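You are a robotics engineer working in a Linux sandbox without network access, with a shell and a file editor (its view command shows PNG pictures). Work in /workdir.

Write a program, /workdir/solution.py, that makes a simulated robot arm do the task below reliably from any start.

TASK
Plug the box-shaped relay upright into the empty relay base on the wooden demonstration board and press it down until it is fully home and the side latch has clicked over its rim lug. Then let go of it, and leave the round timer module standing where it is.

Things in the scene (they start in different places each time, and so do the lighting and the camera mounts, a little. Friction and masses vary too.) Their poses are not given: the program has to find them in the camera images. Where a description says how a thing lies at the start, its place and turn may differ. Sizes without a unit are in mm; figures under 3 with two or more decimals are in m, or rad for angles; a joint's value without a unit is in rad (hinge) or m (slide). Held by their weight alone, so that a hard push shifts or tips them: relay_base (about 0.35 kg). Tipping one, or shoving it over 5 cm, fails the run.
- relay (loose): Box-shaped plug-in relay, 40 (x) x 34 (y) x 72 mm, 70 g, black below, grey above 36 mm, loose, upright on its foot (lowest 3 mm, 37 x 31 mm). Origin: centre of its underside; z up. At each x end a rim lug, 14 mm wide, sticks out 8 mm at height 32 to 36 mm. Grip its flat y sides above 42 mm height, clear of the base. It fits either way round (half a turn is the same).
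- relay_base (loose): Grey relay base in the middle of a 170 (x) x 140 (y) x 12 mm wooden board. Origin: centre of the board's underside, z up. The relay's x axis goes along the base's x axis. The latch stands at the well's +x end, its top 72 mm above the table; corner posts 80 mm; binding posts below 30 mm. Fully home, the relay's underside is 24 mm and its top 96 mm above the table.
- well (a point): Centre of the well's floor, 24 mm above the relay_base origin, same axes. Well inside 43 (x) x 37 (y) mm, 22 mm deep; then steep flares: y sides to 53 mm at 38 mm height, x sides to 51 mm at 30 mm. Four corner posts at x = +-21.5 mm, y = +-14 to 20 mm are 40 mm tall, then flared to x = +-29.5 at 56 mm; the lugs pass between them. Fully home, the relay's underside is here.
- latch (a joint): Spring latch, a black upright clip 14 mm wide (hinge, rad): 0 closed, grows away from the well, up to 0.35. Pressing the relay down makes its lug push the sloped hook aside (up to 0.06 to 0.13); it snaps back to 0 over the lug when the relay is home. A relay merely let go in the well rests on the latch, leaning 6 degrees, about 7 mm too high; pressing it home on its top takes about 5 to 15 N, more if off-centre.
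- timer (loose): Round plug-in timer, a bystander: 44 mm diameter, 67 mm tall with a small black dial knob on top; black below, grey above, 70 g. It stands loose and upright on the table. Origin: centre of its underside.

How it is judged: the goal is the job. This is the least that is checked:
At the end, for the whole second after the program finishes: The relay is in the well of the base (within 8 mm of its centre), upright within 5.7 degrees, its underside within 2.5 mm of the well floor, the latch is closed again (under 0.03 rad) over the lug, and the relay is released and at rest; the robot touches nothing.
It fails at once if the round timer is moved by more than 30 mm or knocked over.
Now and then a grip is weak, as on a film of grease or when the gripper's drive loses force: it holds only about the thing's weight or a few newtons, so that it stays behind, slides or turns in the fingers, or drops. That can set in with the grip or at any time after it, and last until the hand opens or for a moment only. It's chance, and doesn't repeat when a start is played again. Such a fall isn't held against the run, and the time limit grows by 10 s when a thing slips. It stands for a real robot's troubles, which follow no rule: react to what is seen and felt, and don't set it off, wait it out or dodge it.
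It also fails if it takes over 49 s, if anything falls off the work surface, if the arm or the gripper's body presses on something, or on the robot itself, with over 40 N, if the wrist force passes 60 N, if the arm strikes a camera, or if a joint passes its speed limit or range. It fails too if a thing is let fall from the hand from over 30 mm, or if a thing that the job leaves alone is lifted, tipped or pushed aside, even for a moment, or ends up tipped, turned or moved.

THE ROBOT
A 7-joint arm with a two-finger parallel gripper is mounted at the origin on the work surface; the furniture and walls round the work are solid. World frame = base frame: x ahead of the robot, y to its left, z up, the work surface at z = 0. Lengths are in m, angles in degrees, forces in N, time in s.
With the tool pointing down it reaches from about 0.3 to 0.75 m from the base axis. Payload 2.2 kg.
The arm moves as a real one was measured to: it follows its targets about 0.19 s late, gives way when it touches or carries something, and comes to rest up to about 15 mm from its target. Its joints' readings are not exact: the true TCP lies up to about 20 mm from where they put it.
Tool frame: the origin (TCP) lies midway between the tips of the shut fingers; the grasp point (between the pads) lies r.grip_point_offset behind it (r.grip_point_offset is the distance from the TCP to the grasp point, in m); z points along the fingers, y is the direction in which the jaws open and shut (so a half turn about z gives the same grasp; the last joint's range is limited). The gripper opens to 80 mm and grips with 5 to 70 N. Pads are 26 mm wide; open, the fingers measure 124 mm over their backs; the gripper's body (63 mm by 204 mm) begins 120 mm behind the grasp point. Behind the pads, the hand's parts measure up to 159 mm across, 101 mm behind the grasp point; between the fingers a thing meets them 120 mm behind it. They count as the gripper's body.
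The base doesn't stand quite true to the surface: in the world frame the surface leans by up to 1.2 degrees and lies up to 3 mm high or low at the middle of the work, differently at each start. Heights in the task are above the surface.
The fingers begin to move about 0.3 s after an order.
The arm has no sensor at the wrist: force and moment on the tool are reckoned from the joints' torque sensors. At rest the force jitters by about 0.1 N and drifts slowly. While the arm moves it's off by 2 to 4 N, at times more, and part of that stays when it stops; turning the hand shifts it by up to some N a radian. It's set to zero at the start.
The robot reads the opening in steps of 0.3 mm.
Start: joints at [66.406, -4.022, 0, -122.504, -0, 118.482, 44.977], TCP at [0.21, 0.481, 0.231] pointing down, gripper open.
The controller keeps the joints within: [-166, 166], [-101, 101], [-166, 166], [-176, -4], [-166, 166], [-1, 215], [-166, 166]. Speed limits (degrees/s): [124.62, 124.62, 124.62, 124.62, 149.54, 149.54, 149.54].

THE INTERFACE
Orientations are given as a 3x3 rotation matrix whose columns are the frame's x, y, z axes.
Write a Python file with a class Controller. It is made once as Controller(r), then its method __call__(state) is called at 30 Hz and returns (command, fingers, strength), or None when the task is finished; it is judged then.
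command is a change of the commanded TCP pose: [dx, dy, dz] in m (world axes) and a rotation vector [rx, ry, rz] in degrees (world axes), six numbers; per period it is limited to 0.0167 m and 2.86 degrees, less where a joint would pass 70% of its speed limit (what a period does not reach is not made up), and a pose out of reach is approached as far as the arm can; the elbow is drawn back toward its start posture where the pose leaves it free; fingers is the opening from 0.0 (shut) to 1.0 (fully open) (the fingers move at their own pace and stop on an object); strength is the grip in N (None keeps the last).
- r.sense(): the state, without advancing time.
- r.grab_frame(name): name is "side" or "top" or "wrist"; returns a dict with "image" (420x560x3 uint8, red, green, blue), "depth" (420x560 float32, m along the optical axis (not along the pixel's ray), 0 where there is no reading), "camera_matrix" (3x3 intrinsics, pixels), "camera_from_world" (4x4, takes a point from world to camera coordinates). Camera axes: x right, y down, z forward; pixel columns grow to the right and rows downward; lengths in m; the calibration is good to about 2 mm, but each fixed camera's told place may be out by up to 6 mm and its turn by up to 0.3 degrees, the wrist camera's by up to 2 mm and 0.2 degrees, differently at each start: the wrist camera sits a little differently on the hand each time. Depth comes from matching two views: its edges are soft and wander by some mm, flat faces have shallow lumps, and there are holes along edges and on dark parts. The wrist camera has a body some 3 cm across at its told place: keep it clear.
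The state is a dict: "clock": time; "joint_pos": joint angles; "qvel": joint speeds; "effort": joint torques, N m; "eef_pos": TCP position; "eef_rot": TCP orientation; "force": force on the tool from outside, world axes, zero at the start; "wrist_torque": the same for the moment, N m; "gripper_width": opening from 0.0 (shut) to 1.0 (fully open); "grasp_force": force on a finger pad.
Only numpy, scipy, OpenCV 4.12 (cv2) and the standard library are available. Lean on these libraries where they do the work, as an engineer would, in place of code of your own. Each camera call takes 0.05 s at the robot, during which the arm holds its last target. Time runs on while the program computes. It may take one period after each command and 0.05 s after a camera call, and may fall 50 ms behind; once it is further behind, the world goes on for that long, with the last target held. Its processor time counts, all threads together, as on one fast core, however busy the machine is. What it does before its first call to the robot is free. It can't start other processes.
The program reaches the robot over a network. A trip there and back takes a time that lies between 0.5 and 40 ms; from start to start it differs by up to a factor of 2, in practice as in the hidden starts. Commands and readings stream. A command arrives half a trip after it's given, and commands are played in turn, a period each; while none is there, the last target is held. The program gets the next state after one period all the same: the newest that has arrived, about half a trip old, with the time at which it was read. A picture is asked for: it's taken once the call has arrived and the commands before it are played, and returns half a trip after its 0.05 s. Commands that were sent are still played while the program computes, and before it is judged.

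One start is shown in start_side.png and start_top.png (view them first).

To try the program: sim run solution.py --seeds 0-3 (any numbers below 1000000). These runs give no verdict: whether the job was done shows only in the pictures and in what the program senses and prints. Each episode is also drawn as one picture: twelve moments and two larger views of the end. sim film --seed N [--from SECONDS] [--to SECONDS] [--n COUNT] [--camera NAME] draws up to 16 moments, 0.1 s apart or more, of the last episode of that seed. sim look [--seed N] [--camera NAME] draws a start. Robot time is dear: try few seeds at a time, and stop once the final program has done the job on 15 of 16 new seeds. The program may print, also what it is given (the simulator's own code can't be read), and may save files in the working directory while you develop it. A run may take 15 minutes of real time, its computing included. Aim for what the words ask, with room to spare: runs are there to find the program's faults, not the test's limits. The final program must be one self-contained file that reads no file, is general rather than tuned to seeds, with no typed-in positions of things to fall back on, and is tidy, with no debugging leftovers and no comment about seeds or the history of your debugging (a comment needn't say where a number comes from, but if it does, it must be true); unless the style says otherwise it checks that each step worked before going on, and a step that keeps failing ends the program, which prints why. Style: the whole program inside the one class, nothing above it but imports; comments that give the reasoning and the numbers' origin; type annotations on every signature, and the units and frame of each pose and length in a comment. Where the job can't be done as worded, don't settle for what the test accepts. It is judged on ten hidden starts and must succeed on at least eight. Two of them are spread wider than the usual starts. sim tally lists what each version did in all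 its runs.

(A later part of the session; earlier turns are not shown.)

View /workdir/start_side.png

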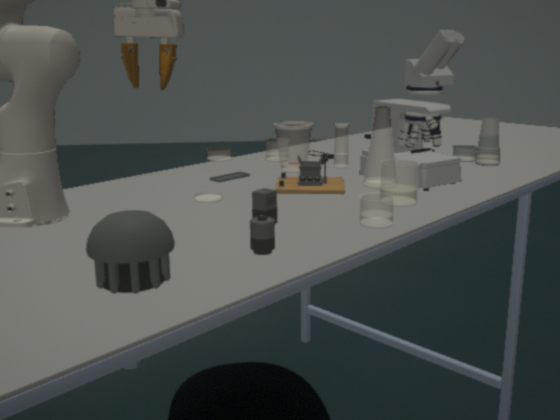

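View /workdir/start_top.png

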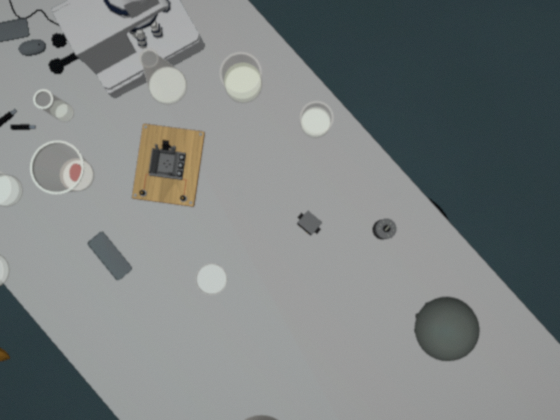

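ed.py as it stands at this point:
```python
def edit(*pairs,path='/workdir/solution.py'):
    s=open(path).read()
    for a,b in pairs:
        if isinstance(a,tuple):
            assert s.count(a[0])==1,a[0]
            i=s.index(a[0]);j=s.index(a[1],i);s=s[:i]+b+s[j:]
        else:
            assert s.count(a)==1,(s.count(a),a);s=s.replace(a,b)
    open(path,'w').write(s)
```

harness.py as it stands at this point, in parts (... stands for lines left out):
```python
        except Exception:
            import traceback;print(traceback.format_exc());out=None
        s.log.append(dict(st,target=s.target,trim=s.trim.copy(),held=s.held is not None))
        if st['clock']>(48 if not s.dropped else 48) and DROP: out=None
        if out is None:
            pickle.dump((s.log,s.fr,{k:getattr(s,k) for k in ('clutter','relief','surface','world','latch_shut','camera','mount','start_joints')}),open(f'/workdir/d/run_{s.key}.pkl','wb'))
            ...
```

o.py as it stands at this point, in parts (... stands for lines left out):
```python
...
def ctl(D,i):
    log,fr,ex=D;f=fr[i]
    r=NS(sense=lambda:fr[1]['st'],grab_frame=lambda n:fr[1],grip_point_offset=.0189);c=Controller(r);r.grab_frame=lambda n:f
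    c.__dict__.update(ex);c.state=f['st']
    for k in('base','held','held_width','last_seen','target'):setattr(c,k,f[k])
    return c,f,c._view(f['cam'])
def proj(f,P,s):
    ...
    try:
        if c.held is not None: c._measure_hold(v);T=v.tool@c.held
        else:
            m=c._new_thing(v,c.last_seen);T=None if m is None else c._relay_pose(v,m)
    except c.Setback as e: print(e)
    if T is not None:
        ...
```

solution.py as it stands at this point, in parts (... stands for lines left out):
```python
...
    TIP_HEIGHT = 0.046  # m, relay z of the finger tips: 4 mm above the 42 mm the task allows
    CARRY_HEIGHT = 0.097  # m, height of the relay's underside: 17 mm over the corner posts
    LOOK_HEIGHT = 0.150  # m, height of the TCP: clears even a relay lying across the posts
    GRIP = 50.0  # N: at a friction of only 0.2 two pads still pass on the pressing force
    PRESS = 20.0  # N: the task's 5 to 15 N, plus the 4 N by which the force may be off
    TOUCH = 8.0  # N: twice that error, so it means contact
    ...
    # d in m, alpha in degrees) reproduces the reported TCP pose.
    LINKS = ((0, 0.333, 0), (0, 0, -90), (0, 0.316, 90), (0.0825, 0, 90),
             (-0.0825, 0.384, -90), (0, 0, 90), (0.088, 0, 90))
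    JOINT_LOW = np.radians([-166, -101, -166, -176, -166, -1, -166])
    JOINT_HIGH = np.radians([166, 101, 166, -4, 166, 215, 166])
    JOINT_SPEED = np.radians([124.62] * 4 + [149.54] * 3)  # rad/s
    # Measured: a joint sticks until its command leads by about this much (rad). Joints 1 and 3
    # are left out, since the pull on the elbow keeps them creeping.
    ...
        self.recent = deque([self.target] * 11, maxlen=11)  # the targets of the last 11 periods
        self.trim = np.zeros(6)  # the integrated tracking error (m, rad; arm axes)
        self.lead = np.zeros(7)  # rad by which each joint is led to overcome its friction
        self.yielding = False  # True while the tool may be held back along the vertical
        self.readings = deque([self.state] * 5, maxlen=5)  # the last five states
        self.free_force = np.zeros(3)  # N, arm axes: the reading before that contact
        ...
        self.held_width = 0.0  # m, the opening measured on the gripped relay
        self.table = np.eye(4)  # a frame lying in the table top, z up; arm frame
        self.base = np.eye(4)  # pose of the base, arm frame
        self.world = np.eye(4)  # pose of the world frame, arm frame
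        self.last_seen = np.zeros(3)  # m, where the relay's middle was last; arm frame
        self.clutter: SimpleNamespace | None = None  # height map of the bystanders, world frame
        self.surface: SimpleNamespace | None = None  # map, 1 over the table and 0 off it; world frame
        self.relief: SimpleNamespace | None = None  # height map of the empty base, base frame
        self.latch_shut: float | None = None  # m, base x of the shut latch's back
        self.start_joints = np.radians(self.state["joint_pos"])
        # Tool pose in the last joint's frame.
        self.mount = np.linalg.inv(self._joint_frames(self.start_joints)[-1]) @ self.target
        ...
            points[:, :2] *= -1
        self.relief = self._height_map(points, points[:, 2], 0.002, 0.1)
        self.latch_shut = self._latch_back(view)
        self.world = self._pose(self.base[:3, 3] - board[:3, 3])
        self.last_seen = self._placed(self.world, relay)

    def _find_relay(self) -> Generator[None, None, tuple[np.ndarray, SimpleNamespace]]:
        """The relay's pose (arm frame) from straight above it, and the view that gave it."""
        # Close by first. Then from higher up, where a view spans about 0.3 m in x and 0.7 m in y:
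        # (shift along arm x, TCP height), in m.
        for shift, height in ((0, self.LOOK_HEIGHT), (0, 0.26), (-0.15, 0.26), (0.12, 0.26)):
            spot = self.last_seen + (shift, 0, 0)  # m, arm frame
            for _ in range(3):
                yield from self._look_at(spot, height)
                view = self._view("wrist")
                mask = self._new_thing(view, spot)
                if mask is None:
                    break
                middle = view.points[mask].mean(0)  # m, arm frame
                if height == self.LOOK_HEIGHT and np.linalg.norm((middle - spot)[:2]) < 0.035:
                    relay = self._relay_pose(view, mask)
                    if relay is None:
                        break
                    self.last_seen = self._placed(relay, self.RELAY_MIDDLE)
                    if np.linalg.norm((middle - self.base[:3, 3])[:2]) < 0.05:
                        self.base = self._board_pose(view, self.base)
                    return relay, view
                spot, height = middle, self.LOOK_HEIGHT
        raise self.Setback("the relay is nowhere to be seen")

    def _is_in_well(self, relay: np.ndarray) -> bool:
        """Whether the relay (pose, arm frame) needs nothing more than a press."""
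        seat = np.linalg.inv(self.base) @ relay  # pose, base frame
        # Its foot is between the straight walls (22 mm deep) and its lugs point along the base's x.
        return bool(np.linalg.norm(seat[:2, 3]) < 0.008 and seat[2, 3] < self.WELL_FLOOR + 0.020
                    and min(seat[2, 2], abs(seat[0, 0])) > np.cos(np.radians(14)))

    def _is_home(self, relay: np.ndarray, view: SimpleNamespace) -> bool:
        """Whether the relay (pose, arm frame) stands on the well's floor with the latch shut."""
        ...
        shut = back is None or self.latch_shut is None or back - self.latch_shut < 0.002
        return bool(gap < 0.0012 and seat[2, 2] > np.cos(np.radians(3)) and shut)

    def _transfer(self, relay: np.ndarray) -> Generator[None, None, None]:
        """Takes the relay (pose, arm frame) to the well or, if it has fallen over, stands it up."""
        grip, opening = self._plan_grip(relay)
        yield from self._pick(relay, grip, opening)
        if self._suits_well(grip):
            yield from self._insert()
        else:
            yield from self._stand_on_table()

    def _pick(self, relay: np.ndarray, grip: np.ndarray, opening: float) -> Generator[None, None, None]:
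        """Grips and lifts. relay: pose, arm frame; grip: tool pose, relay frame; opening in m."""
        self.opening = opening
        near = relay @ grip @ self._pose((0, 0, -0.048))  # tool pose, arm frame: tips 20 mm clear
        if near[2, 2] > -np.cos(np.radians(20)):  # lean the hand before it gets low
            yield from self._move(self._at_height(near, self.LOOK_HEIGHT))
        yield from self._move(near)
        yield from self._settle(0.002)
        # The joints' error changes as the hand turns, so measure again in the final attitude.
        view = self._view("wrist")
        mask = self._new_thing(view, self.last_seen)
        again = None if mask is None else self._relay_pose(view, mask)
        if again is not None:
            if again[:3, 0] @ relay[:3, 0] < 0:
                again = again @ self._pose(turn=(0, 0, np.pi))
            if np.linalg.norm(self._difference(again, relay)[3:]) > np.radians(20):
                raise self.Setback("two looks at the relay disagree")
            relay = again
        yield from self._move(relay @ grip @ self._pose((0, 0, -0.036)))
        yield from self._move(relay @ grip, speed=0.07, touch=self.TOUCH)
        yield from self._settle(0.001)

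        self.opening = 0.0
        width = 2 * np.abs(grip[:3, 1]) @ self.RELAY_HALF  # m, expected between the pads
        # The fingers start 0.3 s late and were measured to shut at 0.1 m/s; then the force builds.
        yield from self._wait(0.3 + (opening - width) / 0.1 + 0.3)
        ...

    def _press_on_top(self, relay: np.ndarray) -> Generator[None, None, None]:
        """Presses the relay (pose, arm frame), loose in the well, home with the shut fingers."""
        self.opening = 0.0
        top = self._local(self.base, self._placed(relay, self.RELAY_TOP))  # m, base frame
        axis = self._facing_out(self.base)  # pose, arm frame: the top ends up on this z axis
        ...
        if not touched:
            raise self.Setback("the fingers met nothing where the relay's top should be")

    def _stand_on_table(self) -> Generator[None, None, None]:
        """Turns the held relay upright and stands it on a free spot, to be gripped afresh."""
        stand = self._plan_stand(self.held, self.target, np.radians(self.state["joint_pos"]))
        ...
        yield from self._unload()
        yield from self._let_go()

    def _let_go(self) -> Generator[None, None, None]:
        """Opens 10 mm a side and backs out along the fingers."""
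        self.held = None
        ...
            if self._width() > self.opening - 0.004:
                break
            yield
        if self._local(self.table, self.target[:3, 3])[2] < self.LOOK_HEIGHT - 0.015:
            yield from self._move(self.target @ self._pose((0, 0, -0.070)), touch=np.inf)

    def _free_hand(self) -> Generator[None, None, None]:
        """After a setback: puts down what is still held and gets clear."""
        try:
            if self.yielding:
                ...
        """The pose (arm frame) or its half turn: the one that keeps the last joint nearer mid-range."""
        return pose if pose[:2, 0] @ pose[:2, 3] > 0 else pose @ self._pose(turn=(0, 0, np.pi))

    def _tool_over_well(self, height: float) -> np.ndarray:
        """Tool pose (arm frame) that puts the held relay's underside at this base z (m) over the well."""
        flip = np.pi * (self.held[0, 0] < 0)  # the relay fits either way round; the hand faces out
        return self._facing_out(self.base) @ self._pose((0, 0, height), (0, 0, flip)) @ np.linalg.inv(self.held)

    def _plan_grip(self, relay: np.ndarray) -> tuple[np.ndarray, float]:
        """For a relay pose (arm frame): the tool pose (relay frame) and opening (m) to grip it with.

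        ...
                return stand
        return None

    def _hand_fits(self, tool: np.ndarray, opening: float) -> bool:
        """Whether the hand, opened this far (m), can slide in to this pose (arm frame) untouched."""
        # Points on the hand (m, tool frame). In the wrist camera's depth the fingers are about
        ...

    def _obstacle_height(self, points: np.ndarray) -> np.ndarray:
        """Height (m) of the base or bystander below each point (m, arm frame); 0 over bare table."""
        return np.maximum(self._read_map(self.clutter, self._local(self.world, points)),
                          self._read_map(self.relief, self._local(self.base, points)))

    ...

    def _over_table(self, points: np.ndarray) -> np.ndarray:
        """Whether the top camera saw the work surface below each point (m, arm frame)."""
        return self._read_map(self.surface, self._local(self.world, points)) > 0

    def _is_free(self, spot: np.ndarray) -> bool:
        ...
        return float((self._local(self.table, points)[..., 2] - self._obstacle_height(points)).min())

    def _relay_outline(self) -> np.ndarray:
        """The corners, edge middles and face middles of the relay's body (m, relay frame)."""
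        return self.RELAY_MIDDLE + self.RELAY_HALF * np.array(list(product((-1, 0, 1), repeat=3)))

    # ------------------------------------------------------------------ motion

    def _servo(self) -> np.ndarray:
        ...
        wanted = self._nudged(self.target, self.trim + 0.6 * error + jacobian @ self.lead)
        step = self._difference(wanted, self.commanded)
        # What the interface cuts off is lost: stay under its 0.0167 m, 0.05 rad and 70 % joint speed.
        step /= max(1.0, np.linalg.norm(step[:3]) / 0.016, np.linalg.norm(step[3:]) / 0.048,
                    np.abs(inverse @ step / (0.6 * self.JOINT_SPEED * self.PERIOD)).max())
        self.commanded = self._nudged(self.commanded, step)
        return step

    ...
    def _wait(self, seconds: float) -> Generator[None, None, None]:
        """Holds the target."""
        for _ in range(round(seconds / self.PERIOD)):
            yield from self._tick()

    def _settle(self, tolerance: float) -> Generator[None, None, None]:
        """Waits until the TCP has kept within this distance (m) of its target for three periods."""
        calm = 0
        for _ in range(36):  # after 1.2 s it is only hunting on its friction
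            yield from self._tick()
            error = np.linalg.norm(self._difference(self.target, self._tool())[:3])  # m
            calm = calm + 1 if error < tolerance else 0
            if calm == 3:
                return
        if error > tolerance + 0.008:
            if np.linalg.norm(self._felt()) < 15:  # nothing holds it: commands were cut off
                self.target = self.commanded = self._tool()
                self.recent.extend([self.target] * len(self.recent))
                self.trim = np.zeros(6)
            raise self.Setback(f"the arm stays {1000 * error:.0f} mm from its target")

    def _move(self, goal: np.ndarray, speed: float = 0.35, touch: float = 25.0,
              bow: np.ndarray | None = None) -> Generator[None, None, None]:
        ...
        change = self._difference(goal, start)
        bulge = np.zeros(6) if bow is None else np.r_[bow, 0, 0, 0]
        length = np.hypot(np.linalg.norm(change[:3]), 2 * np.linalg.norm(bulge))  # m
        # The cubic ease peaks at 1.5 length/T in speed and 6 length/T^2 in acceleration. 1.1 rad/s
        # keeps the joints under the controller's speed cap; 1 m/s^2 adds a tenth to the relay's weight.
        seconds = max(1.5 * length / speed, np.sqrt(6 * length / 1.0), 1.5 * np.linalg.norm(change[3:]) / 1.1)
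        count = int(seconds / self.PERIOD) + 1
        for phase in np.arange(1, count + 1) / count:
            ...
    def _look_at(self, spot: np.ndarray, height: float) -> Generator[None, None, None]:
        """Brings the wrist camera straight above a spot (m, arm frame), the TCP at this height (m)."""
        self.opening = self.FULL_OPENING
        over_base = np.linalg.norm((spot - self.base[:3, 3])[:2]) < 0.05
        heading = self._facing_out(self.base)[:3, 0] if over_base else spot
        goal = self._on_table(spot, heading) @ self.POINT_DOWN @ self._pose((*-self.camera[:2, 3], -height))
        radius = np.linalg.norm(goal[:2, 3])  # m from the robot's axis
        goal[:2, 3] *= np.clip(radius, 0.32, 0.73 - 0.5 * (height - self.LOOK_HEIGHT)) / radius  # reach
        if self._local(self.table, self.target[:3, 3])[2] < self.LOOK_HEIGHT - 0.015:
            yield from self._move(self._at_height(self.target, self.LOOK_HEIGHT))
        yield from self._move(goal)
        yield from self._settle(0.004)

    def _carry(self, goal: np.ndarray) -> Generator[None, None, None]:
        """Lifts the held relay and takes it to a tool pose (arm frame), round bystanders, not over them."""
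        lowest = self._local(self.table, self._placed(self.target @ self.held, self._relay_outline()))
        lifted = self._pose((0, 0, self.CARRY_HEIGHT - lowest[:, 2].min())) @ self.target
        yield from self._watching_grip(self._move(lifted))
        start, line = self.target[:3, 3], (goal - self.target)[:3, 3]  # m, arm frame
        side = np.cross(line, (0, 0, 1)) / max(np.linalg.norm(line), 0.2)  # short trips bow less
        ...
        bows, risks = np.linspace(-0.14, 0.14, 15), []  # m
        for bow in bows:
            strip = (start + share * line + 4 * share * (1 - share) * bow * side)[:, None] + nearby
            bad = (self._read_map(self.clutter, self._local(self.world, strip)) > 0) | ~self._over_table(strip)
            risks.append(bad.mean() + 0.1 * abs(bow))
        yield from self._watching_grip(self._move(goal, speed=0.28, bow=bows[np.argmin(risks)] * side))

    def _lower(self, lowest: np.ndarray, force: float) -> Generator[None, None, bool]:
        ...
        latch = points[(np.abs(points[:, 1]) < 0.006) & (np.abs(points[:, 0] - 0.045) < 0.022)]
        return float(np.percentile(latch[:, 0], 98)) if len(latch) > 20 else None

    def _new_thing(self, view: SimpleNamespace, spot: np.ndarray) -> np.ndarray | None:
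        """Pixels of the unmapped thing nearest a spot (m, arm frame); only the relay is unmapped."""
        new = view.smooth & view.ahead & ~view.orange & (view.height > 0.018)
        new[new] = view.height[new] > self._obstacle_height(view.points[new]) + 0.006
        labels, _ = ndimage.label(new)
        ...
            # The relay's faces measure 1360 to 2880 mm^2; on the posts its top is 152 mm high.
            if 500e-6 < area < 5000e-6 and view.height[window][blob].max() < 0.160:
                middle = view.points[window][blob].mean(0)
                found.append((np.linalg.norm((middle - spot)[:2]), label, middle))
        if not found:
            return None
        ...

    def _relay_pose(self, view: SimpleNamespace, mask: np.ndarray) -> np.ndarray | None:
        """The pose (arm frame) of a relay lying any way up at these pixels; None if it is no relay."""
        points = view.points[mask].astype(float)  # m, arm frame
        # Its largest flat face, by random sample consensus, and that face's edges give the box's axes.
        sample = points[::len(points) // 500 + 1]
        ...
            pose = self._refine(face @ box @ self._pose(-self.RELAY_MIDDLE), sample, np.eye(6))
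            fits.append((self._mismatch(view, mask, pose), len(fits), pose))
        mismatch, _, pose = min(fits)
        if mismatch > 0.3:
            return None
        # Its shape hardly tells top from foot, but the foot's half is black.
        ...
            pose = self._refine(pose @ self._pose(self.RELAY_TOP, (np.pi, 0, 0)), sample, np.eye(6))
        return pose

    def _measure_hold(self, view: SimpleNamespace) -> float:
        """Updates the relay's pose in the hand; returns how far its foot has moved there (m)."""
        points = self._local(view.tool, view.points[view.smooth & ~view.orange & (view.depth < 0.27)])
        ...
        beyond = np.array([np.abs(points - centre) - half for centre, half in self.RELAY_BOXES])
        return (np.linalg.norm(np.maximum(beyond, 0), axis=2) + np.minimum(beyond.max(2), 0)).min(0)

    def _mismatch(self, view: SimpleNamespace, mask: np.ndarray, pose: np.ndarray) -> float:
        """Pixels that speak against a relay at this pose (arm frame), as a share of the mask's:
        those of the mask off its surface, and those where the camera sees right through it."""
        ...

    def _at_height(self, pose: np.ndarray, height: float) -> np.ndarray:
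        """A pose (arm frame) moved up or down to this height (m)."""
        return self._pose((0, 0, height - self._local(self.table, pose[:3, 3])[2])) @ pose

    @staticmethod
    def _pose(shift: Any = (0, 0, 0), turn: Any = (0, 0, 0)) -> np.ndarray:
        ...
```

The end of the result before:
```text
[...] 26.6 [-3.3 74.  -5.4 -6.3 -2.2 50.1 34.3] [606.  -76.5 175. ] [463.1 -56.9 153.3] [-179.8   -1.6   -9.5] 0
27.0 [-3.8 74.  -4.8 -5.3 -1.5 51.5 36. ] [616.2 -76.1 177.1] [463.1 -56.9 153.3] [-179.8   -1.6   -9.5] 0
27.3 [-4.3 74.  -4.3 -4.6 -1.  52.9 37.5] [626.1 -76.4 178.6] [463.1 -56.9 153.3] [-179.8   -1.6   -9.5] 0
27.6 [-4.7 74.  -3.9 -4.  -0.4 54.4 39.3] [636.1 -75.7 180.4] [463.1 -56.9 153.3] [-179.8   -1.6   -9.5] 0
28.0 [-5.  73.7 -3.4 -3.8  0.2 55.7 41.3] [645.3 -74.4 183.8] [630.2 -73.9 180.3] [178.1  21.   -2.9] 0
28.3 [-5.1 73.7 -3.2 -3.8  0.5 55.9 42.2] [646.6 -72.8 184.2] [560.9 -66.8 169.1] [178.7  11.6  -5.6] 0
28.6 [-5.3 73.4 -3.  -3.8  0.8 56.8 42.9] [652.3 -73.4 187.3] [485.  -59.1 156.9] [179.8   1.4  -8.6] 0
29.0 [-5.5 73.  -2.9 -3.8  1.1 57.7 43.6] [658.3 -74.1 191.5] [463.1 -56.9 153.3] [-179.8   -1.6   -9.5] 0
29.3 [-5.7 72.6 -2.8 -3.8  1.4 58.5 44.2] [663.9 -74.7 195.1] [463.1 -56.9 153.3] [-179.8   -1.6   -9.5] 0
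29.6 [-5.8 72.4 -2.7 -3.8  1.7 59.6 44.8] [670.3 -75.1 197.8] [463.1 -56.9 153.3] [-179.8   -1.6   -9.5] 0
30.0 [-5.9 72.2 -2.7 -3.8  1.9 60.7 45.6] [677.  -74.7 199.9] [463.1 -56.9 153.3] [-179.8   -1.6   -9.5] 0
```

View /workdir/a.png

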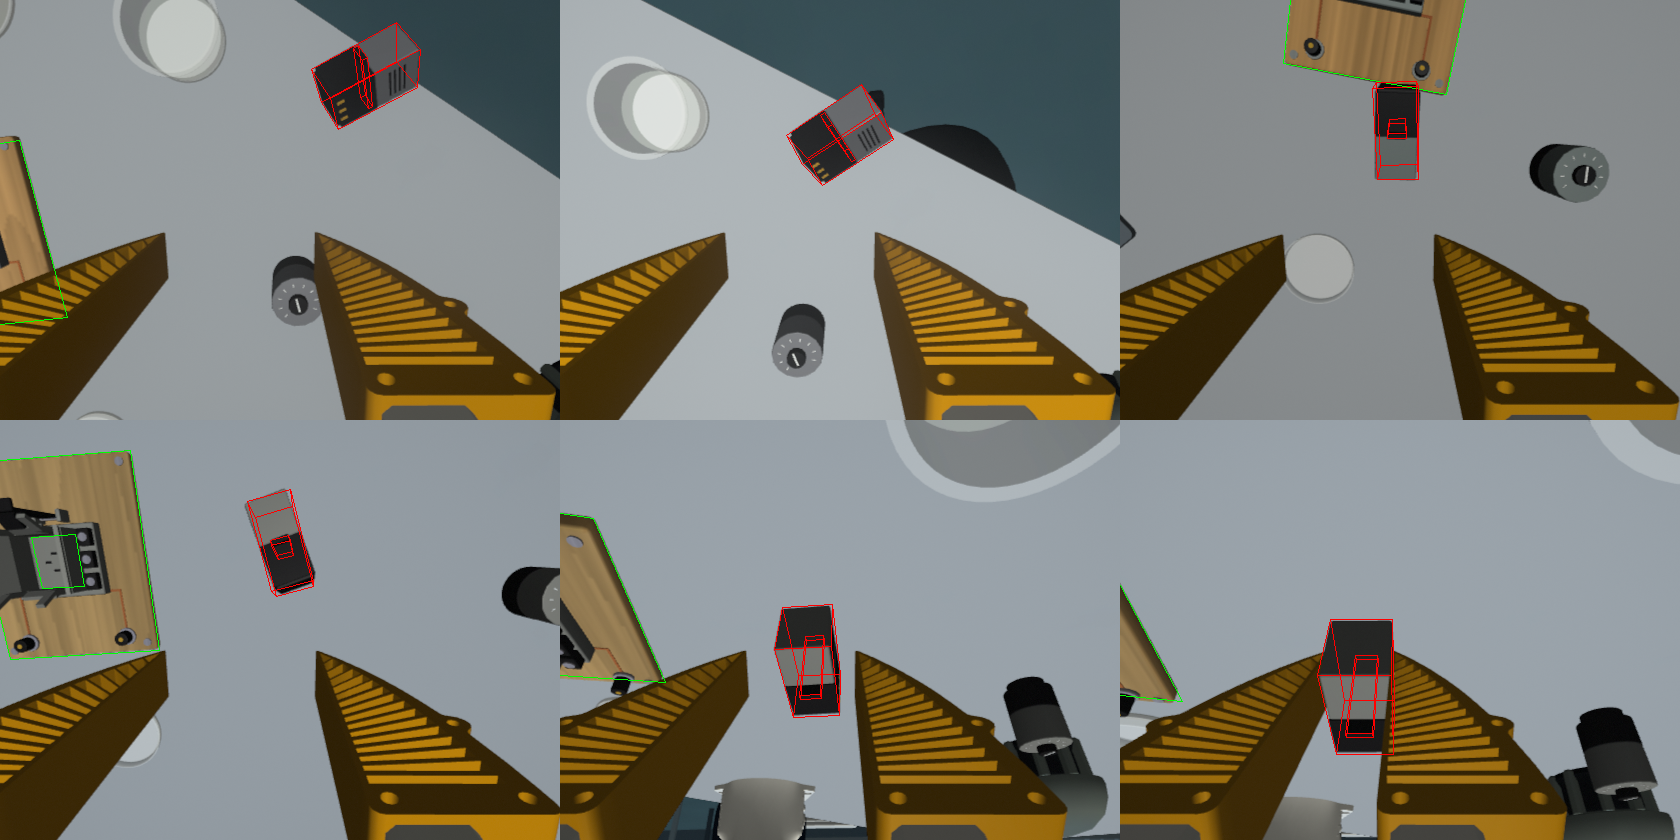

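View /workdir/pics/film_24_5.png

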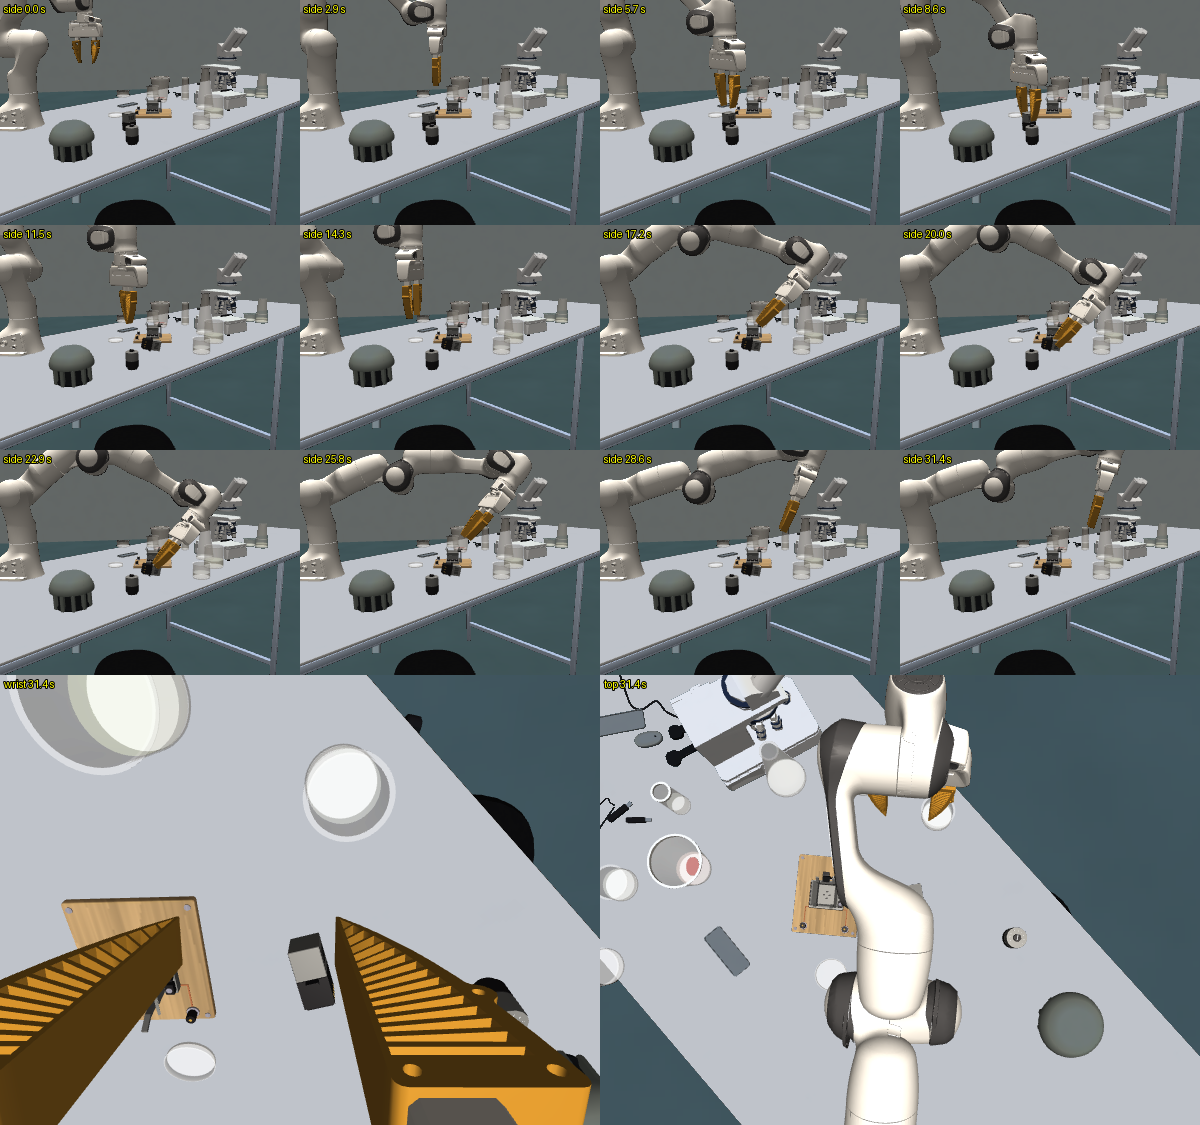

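```bash
cd /workdir; python3 - <<'E'
from ed import edit
edit(
('''    JOINT_LOW = np.radians([-166, -101, -166, -176, -166, -1, -166])
    JOINT_HIGH = np.radians([166, 101, 166, -4, 166, 215, 166])
''','''    # Ranges for planning: 6 degrees inside the task's, and the elbow well short of the -27 degrees
    # at which the arm is stretched straight and stops following.
    JOINT_LOW = np.radians([-160, -95, -160, -170, -160, 5, -160])
    JOINT_HIGH = np.radians([160, 95, 160, -52, 160, 209, 160])
'''),
('''        self.world = np.eye(4)  # pose of the world frame, arm frame
''','''        self.to_world = np.eye(4)  # takes x and y (m) from the arm frame to the world frame
'''),
('''        self.start_joints =''','''        self.top_grey: float | None = None  # brightness of the relay's top in the wrist camera
        self.start_joints ='''),
('''        self.world = self._pose(self.base[:3, 3] - board[:3, 3])
        self.last_seen = self._placed(self.world, relay)
''','''
        # Board and relay are seen by both cameras. The first gives the shift between their frames,
        # the second the turn and stretch about it (written as a complex factor).
        self.to_world = self._pose(board[:3, 3] - self.base[:3, 3])
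        self.last_seen = self._local(self.to_world, relay)
        yield from self._look_at(self.last_seen, self.LOOK_HEIGHT)
        yield from self._find_relay()
        factor = complex(*(relay - board[:3, 3])[:2]) / complex(*(self.last_seen - self.base[:3, 3])[:2])
        self.to_world[:2, :2] = ((factor.real, -factor.imag), (factor.imag, factor.real))
        self.to_world[:2, 3] = board[:2, 3] - self.to_world[:2, :2] @ self.base[:2, 3]
'''),
(('    def _find_relay','    def _is_in_well'),'''    def _find_relay(self) -> Generator[None, None, tuple[np.ndarray, SimpleNamespace]]:
        """The relay's pose (arm frame), and the view that gave it."""
        # Often it is in plain sight already. On the base it is always judged from straight above,
        # where the shut latch was measured from.
        if not self._is_over_base(self.last_seen):
            view = self._view("wrist")
            relay = self._sight_relay(view, 0.15)
            if relay is not None and not self._is_over_base(self.last_seen):
                return relay, view
        # Close by first. Then from higher up, where a view spans about 0.3 by 0.7 m:
        # (shift along arm x, shift along arm y, TCP height), in m.
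        for *shift, height in ((0, 0, self.LOOK_HEIGHT), (0, 0, 0.26), (-0.13, 0.1, 0.26), (0.05, -0.15, 0.26)):
            spot = self.last_seen + (*shift, 0)  # m, arm frame
            for _ in range(2):
                yield from self._look_at(spot, height)
                view = self._view("wrist")
                if self._is_over_base(spot):
                    self.base = self._board_pose(view, self.base)
                relay = self._sight_relay(view, 0.3)
                if relay is None:
                    break
                if not self._is_over_base(self.last_seen) or (self._is_over_base(spot) and height < 0.2):
                    return relay, view
                spot, height = self.last_seen, self.LOOK_HEIGHT
        raise self.Setback("the relay is nowhere to be seen")

    def _is_over_base(self, spot: np.ndarray) -> bool:
        """Whether a spot (m, arm frame) is within 50 mm of the well's axis."""
        return bool(np.linalg.norm(self._local(self.base, spot)[:2]) < 0.050)

'''),
(('    def _transfer','        self.opening = 0.0\n        width'),'''    def _transfer(self, relay: np.ndarray) -> Generator[None, None, None]:
        """Takes the relay (pose, arm frame) to the well or, if it has fallen over, to a better rest."""
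        grip, opening, rest = self._plan_transfer(relay)
        yield from self._pick(relay, grip, opening)
        yield from self._insert() if rest is None else self._put_on_table(rest)

    def _pick(self, relay: np.ndarray, grip: np.ndarray, opening: float) -> Generator[None, None, None]:
        """Grips and lifts. relay: pose, arm frame; grip: tool pose, relay frame; opening in m."""
        self.opening = opening
        for waypoint in self._approach(relay @ grip):
            yield from self._move(waypoint)
        yield from self._settle(0.004)
        # The joints' error changes as the hand turns, so measure again in the final attitude.
        again = self._sight_relay(self._view("wrist"), 0.3)
        if again is not None:
            # The box looks the same after a half turn about any axis: keep the first look's naming.
            signs = np.sign((again[:3, :3] * relay[:3, :3]).sum(0))
            again = again @ self._pose(self.RELAY_MIDDLE) @ np.diag([*signs, 1]) @ self._pose(-self.RELAY_MIDDLE)
            if np.abs(again - relay)[:3, :3].max() > 0.3 or np.linalg.norm((again - relay)[:3, 3]) > 0.025:
                raise self.Setback("two looks at the relay disagree")
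            relay = again
        yield from self._move(relay @ grip @ self._pose((0, 0, -0.036)))
        yield from self._move(relay @ grip, speed=0.07, touch=self.TOUCH)
        yield from self._settle(0.002)

'''),
(('    def _stand_on_table','    def _let_go'),'''    def _put_on_table(self, rest: np.ndarray) -> Generator[None, None, None]:
        """Brings the held relay to rest at this pose (table frame), to be gripped afresh."""
        yield from self._carry(self._tool_over_rest(rest, self.held, self.CARRY_HEIGHT))
        yield from self._move(self._tool_over_rest(rest, self.held, 0.030))
        self._measure_hold(self._view("wrist"))
        tool = self._tool_over_rest(rest, self.held, 0.010)  # pose, arm frame
        if np.linalg.norm(self._difference(tool, self.target)[3:]) > np.radians(15):
            raise self.Setback("the relay turned in the fingers")
        yield from self._move(tool)
        yield from self._settle(0.004)
        yield from self._set_down()

    def _set_down(self) -> Generator[None, None, None]:
        """Lowers the held relay until it rests on whatever is below it, and lets go."""
        outline = self._placed(self.target @ self.held, self._relay_outline())  # m, arm frame
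        gap, height = self._clearance(outline), self._local(self.table, outline)[:, 2].min()  # m
        lowest = self._pose((0, 0, -height - 0.004)) @ self.target  # tool pose, arm frame
        if gap > 0.020:
            yield from self._move(self._pose((0, 0, 0.010 - gap)) @ self.target)
        yield from self._lower(lowest, 0.75 * self.TOUCH)
        yield from self._unload()
        yield from self._let_go()

'''),
(('    def _tool_over_well','    def _hand_fits'),'''    def _tool_over_well(self, held: np.ndarray, height: float) -> np.ndarray:
        """Tool pose (arm frame) that has a relay, held so (pose, tool frame), upright on the well's
        axis with its underside at this base z (m)."""
        flip = np.pi * (held[0, 0] < 0)  # the relay fits either way round; the hand faces out
        return self._facing_out(self.base) @ self._pose((0, 0, height), (0, 0, flip)) @ np.linalg.inv(held)

    def _tool_over_rest(self, rest: np.ndarray, held: np.ndarray, gap: float) -> np.ndarray:
        """Tool pose (arm frame) that has a relay, held so (pose, tool frame), this far (m) above
        its resting pose (table frame)."""
        return self.table @ self._pose((0, 0, gap)) @ rest @ np.linalg.inv(held)

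    def _approach(self, tool: np.ndarray) -> list[np.ndarray]:
        """Tool poses (arm frame) from here to 48 mm short of this one, the tips 20 mm off the relay."""
        near = tool @ self._pose((0, 0, -0.048))
        upright = max(near[2, 2], self.target[2, 2]) < -np.cos(np.radians(10))
        if upright and self._height(near) > 0.085 and np.linalg.norm((near - self.target)[:2, 3]) < 0.09:
            return [near]
        # Otherwise travel, turn and lean well above everything.
        start = self._at_height(self.target, max(self._height(self.target), self.LOOK_HEIGHT - 0.030))
        return [start, self._at_height(near, max(self._height(near), self.LOOK_HEIGHT - 0.020)), near]

    def _grips(self, relay: np.ndarray) -> list[tuple[np.ndarray, float, str]]:
        """Ways to take a relay (pose, arm frame), best first: tool pose (relay frame), opening (m), aim.

        Best is a grip fit for the "well". A lying relay is gripped with the hand leaning toward its
        top, so that the quarter turn that makes it "stand" leaves the hand leaning the other way.
        Where the hand cannot lean so, the aim is to "lay" it where it can.
        """
        options = []
        for quarter, lean in product(range(4), range(-135, 136, 15)):  # turns about relay z; degrees
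            attitude = (self._pose(turn=(0, 0, quarter * np.pi / 2))
                        @ self._pose(turn=(0, np.radians(lean), 0)) @ self.POINT_DOWN)  # relay frame
            tilt = np.degrees(np.arccos(np.clip(-(relay @ attitude)[2, 2], -1, 1)))
            if tilt > 62:
                continue
            turn = np.degrees(np.linalg.norm(self._difference(relay @ attitude, self.target)[3:]))
            width = 2 * np.abs(attitude[:3, 1]) @ self.RELAY_HALF  # m
            # A leaning pad's corner reaches lower, so the tips move up by as much as 8 mm.
            upper = self.TIP_HEIGHT + 0.008 * abs(np.sin(np.radians(lean)))  # m, relay z
            # (aim, relay z of the tips in m, cost): the cost counts degrees of leaning, and 100
            # for each further pick.
            aims = []
            if self._suits_well(attitude):
                aims.append(("well", upper, tilt + 2 * abs(lean)))
            elif abs(lean) <= 75:
                aims.append(("stand", upper, 100 + max(tilt, abs(lean))))
            if abs(lean) >= 45:
                aims += [("lay", tips, 200 + tilt) for tips in (upper, self.RELAY_TOP[2] - upper)]
            # In tight places the hand may open less and reach less deep (m).
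            for (aim, tips, cost), spare, short in product(aims, (0.024, 0.010), (0, 0.006)):
                grip = self._pose((0, 0, tips)) @ attitude @ self._pose((0, 0, -short))
                cost += 0.1 * turn + 12 * (spare < 0.02) + 20 * (short > 0)
                options.append((cost, len(options), grip, width + spare, aim))
        return [option[2:] for option in sorted(options)]

    def _plan_transfer(self, relay: np.ndarray) -> tuple[np.ndarray, float, np.ndarray | None]:
        """For a relay pose (arm frame), the best grip that the arm can carry through: tool pose
        (relay frame), opening (m), and the relay's next rest (pose, table frame; None for the well)."""
        dead_ends = set()
        for grip, opening, aim in self._grips(relay):
            tool, held = relay @ grip, np.linalg.inv(grip)  # poses: arm frame, tool frame
            kind = (aim, grip[:3, :3].tobytes())  # a few mm do not change what the arm can reach
            if kind in dead_ends or not self._hand_fits(tool, opening):
                continue
            dead_ends.add(kind)
            lifted = self._at_height(tool, max(self._height(tool) + 0.018, self.LOOK_HEIGHT))
            joints = self._follow(np.radians(self.state["joint_pos"]),
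                                  [self.target, *self._approach(tool), tool, lifted])
            if joints is None:
                continue
            if aim != "well":
                rest = self._plan_rest(held, lifted, joints, aim)
                if rest is not None:
                    return grip, opening, rest
            elif self._follow(joints, [lifted, self._tool_over_well(held, self.CARRY_HEIGHT)]) is not None:
                return grip, opening, None
        raise self.Setback("the hand cannot get at the relay without touching something")

    def _plan_rest(self, held: np.ndarray, tool: np.ndarray, joints: np.ndarray, aim: str) -> np.ndarray | None:
        """A pose (table frame) at which to "stand" or "lay" the relay, or None if there is none.

        held: relay pose, tool frame; tool (pose, arm frame) and joints (rad): where the arm sets out.
        """
        posture = np.eye(4)  # the resting relay's pose in an upright frame on the table
        if aim == "lay":  # its top along x, and the side that faces the hand up
            up = -np.r_[held[2, :2], 0] / np.linalg.norm(held[2, :2])  # relay axes
            posture[:3, :3] = ((0, 0, 1), np.cross(up, (0, 0, 1)), up)
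            posture[:3, 3] = (-self.RELAY_MIDDLE[2], 0, (self._relay_outline() @ up).max())
        here = self._local(self.table, self._placed(tool @ held, self.RELAY_MIDDLE)) * (1, 1, 0)  # m
        shifts = sorted(product(np.linspace(-0.20, 0.20, 9), np.linspace(-0.20, 0.20, 9), [0]), key=np.linalg.norm)
        # The nearest free spots (m, table frame) in the middle of the reach, where the hand can lean.
        spots = [here + shift for shift in shifts if 0.40 < np.linalg.norm(here + shift) < 0.62
                 and self._is_free(self._placed(self.table, here + shift))][:12:2]
        options = []
        for spot, yaw in product(spots, np.radians(range(0, 360, 30))):
            place = self._pose(spot, (0, 0, yaw))  # pose, table frame
            change = self._difference(self._tool_over_rest(place @ posture, held, self.CARRY_HEIGHT), tool)
            seconds = np.linalg.norm(change[:3]) / 0.3 + np.linalg.norm(change[3:]) / 0.8  # roughly
            options.append((seconds, len(options), place))
        for _, _, place in sorted(options)[:48]:  # the robot's clock runs while this computes
            above, down = (self._tool_over_rest(place @ posture, held, gap) for gap in (self.CARRY_HEIGHT, 0))
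            after = down @ self._pose((0, 0, -self.RETREAT))
            route = [tool, above, down, self._at_height(after, self.LOOK_HEIGHT)]
            if aim == "lay":  # there must be room for the leaning grip that is to follow
                route.append(self.table @ place @ self._pose((0.05, 0, 0.06), (0, np.pi / 4, 0))
                             @ self._pose(turn=(0, 0, np.pi * (down[:3, 0] @ place[:3, 0] < 0))) @ self.POINT_DOWN)
                if not self._hand_fits(route[-1] @ self._pose((0, 0, 0.05)), 0.064):
                    continue
            if self._hand_fits(down, 0.064) and self._follow(joints, route) is not None:
                return place @ posture
        return None

'''),
('''    GRIP = 50.0''','''    RETREAT = 0.060  # m, how far the hand backs out after letting go: over twice its grip's depth
    GRIP = 50.0'''),
('''        if self._local(self.table, self.target[:3, 3])[2] < self.LOOK_HEIGHT - 0.015:
            yield from self._move(self.target @ self._pose((0, 0, -0.070)), touch=np.inf)
''','''        if self._height(self.target) < self.LOOK_HEIGHT - 0.015:
            yield from self._move(self.target @ self._pose((0, 0, -self.RETREAT)), touch=np.inf)
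        yield from self._wait(0.25)  # the arm's lag
'''),
(('        over_base = np.linalg.norm','        goal = self._on_table'),'''        # The jaws' axis stays near level however the hand leans, so it tells the present heading.
        heading = np.cross((0, 0, 1), self.target[:3, 1])
        if self._is_over_base(spot):
            heading = self._facing_out(self.base)[:3, 0]
'''),
('''        if self._local(self.table, self.target[:3, 3])[2] < self.LOOK_HEIGHT - 0.015:
            yield from self._move(self._at_height(self.target, self.LOOK_HEIGHT))
        yield from self._move(goal)
        yield from self._settle(0.004)
''','''        if self._height(self.target) < self.LOOK_HEIGHT - 0.030:
            yield from self._move(self._at_height(self.target, self.LOOK_HEIGHT))
        turn = self._difference(goal, self.target)[5]  # rad about the vertical; the last joint counters it
        if abs(np.radians(self.state["joint_pos"][6]) - turn) > self.JOINT_HIGH[6]:  # go the long way round
            yield from self._move(self._nudged(self.target, np.r_[np.zeros(5), -2 * np.sign(turn)]))
        yield from self._move(goal)
        yield from self._settle(0.006)
'''),
('''        lifted = self._pose((0, 0, self.CARRY_HEIGHT - lowest[:, 2].min())) @ self.target
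''','''        lifted = self._pose((0, 0, max(self.CARRY_HEIGHT - lowest[:, 2].min(), 0))) @ self.target
'''),
('self._read_map(self.clutter, self._local(self.world, points))','self._read_map(self.clutter, self._placed(self.to_world, points))'),
('self._read_map(self.surface, self._local(self.world, points))','self._read_map(self.surface, self._placed(self.to_world, points))'),
('''            bad = (self._read_map(self.clutter, self._local(self.world, strip)) > 0) | ~self._over_table(strip)
            risks.append(bad.mean() + 0.1 * abs(bow))
''','''            crowded = self._read_map(self.clutter, self._placed(self.to_world, strip)) > 0
            risks.append((crowded | ~self._over_table(strip)).mean() + 0.1 * abs(bow))
'''),
(('        """The corners, edge middles','    # ------------------------------------------------------------------ motion'),'''        """The corners, edge middles and face middles of the relay's body and lugs (m, relay frame)."""
        steps = np.array(list(product((-1, 0, 1), repeat=3)))
        return np.vstack([centre + half * steps for centre, half in self.RELAY_BOXES])

'''),
('''in acceleration. 1.1 rad/s''','in acceleration. 1.2 rad/s'),
('np.linalg.norm(change[3:]) / 1.1)','np.linalg.norm(change[3:]) / 1.2)'),
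('''        for _ in range(36):  # after 1.2 s it is only hunting on its friction
''','''        for period in range(60):
'''),
('''            if calm == 3:
                return
        if error > tolerance + 0.008:
            if np.linalg.norm(self._felt()) < 15:  # nothing holds it: commands were cut off
                self.target = self.commanded = self._tool()
                self.recent.extend([self.target] * len(self.recent))
                self.trim = np.zeros(6)
            raise self.Setback(f"the arm stays {1000 * error:.0f} mm from its target")
''','''            # After 0.8 s, what is left of a few mm is stiction, which the next motion shakes off.
            if calm == 3 or (period >= 24 and error < tolerance + 0.003):
                return
        if np.linalg.norm(self._felt()) < 15:  # nothing holds it, so commands were cut off: start afresh
            self.target = self.commanded = self._tool()
            self.recent.extend([self.target] * len(self.recent))
            self.trim = np.zeros(6)
        raise self.Setback(f"the arm stays {1000 * error:.0f} mm from its target")
'''),
('''            yield from self._tick()
            if np.linalg.norm(self._felt() - force) > touch:
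''','''            yield from self._tick()
            while self.throttled:  # stay on the path while a joint is at its speed cap
                yield from self._tick()
            if np.linalg.norm(self._felt() - force) > touch:
'''),
('''        step /= max(1.0, np.linalg.norm(step[:3]) / 0.016, np.linalg.norm(step[3:]) / 0.048,
                    np.abs(inverse @ step / (0.6 * self.JOINT_SPEED * self.PERIOD)).max())
''','''        excess = max(1.0, np.linalg.norm(step[:3]) / 0.016, np.linalg.norm(step[3:]) / 0.048,
                     np.abs(inverse @ step / (0.55 * self.JOINT_SPEED * self.PERIOD)).max())
        step, self.throttled = step / excess, excess > 2
'''),
('''        self.yielding = False  # True''','''        self.throttled = False  # True while the commands are over a period behind the target
        self.yielding = False  # True'''),
(('    def _new_thing','        new = view.smooth'),'''    def _sight_relay(self, view: SimpleNamespace, tolerance: float) -> np.ndarray | None:
        """The relay's pose (arm frame), if the view shows it with no more mismatch than this.

        It is the one thing that the height maps leave out.
        """
'''),
(('                found.append((np.linalg.norm((middle - spot)','        points = view.points[mask]'),'''                found.append((np.linalg.norm((middle - self.last_seen)[:2]), label, middle))
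        for _, _, middle in sorted(found)[:3]:
            # Take in the lugs and other faces too: the relay's half diagonal is 45 mm.
            mask = new.copy()
            mask[new] = np.linalg.norm(view.points[new] - middle, axis=1) < 0.052
            relay, mismatch = self._fit_box(view, mask)
            if mismatch < tolerance:
                relay = self._right_way_up(view, mask, relay)
                self.last_seen = self._placed(relay, self.RELAY_MIDDLE)
                return relay
        return None

    def _fit_box(self, view: SimpleNamespace, mask: np.ndarray) -> tuple[np.ndarray, float]:
        """The pose (arm frame) of a relay lying any way up at these pixels, and its mismatch."""
'''),
(('        if mismatch > 0.3:','    def _measure_hold'),'''        return pose, mismatch

    def _right_way_up(self, view: SimpleNamespace, mask: np.ndarray, relay: np.ndarray) -> np.ndarray:
        """The pose (arm frame), or the same end for end: the shape hardly tells, but the foot is black."""
        # Only the face that looks most upward counts, since upright faces lie in shade.
        axis = int(np.argmax(np.abs(relay[2, :3])))
        points = self._local(relay, view.points[mask]) - self.RELAY_MIDDLE  # m, relay axes
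        lit = np.sign(relay[2, axis]) * points[:, axis] > self.RELAY_HALF[axis] - 0.002
        grey, along = view.grey[mask][lit], points[lit, 2]
        if len(grey) == 0:
            return relay
        if self.top_grey is None:  # at first sight it stands upright
            self.top_grey = float(np.median(grey))
        # Grey and black part halfway between the two halves, or else at half the top's brightness.
        halves = [np.median(half) for half in (grey[along > 0.004], grey[along < -0.004]) if len(half) > 50]
        parting = np.mean(halves) if len(halves) == 2 else self.top_grey / 2
        if np.mean((grey > parting) == (along > 0)) >= 0.5:
            return relay
        return relay @ self._pose(self.RELAY_TOP, (np.pi, 0, 0))

'''),
('''        return self._pose((0, 0, height - self._local(self.table, pose[:3, 3])[2])) @ pose
''','''        return self._pose((0, 0, height - self._height(pose))) @ pose

    def _height(self, pose: np.ndarray) -> float:
        """The height (m) of a pose's origin (arm frame)."""
        return float(self._local(self.table, pose[:3, 3])[2])
'''),
)
s=open('solution.py').read()
import re
s=re.sub(r'_tool_over_well\((self\.CARRY|0\.086|self\.WELL)',r'_tool_over_well(self.held, \1',s)
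open('solution.py','w').write(s)
edit(("'world',","'to_world','top_grey',"),
(('    def _mismatch','    def _measure_hold'),'''    def _fit_box(s,*a):
        p,m=super()._fit_box(*a);s.mm.append(round(m,2));return p,m
    def _sight_relay(s,v,m):
        s.mm=[];b=super()._sight_relay(v,m);s.P(len(s.fr)-1,'relay',None if b is None else _f(b)+f' up {b[2,2]:.2f}',s.mm);return b
'''),
(('    def _plan_grip','    def _carry'),'''    def _plan_transfer(s,r):
        t=time.process_time();g,o,rest=super()._plan_transfer(r);s.P('grip',_f(g),round(o,3),'rest',None if rest is None else _f(rest),'cpu',round(time.process_time()-t,2));return g,o,rest
'''),("48 if not s.dropped else 48","48 if not s.dropped else 58"),path='harness.py')
edit(("m=c._new_thing(v,c.last_seen);T=None if m is None else c._relay_pose(v,m)","T=c._sight_relay(v,.3)"),
("c.state=f['st']","c.state=f['st']\n    if 'world' in ex: c.to_world=np.linalg.inv(ex['world']);c.top_grey=110"),path='o.py')
E
cat > cov.py <<'E'
from o import *
import time,collections
rng=np.random.default_rng(0);tot=collections.Counter();ts=[]
for key,i in ((32499,7),(35051,7),(60870,7)):
    c,f,v=ctl(load(key),i);T=c._sight_relay(v,.3)
    def plan(T):
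        t=time.process_time()
        try: g,o,r=c._plan_transfer(T);a='well' if r is None else 'stand' if r[2,2]>.9 else 'lay';d=F(g)+f' {o:.3f} '+('' if r is None else F(r))
        except c.Setback: a='none';d=''
        ts.append(time.process_time()-t);return a,d
    print(key,F(T),*plan(T),ts[-1])
    n=0
    while n<40:
        p=np.array([rng.uniform(.38,.66),rng.uniform(-.33,.2),0]);k=rng.integers(4)
        R=c._pose(turn=(0,0,rng.uniform(0,6.28)))@c._pose(turn=(0,np.radians([90,77,103,90][k]),0))@c._pose(turn=(0,0,np.radians([90,0,0,38.7][k])))@c._pose(-c.RELAY_MIDDLE)
        p[2]=-c._placed(R,c._relay_outline())[:,2].min();T=c.table@c._pose(p)@R;O=c._placed(T,c._relay_outline())
        if c._obstacle_height(O).max()>0 or not c._over_table(O).all(): continue
        n+=1;tot[int(k),plan(T)[0]]+=1
print(sorted(tot.items()),np.percentile(ts,[50,90,100]))
E
OMP_NUM_THREADS=1 python3 cov.py
```

```text
32499 [ 634.5 -234.3   38.1] [ 86.9 -51.5  12.6] stand [ 0.   5.8 55.3] [-180.  -75.  -90.] 0.050 [592.6 -73.6   0. ] [  0.   0. 180.] 0.06916610300000003
35051 [491.5 -91.1  42.8] [172.8 -79.   12.2] stand [ 0.   0.  53.7] [180. -75. 180.] 0.058 [581.1 -37.9   0. ] [   0.    0. -150.] 0.04098127199999979
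60870 [543.9  33.4  49.8] [-177.7  -75.4 -177.5] lay [ 0.   0.  53.7] [  0.  75. 180.] 0.058 [483.3  63.   28. ] [ 60. -90.   0.] 0.12756655799999983
[((0, 'lay'), 6), ((0, 'stand'), 28), ((1, 'lay'), 2), ((1, 'stand'), 21), ((1, 'well'), 1), ((2, 'lay'), 12), ((2, 'stand'), 18), ((3, 'lay'), 16), ((3, 'none'), 1), ((3, 'stand'), 15)] [0.  0.1 0.2]
/workdir/cov.py:18: UserWarning: Gimbal lock detected. Setting third angle to zero since it is not possible to uniquely determine all angles.
  n+=1;tot[int(k),plan(T)[0]]+=1
/workdir/cov.py:11: UserWarning: Gimbal lock detected. Setting third angle to zero since it is not possible to uniquely determine all angles.
  print(key,F(T),*plan(T),ts[-1])
```

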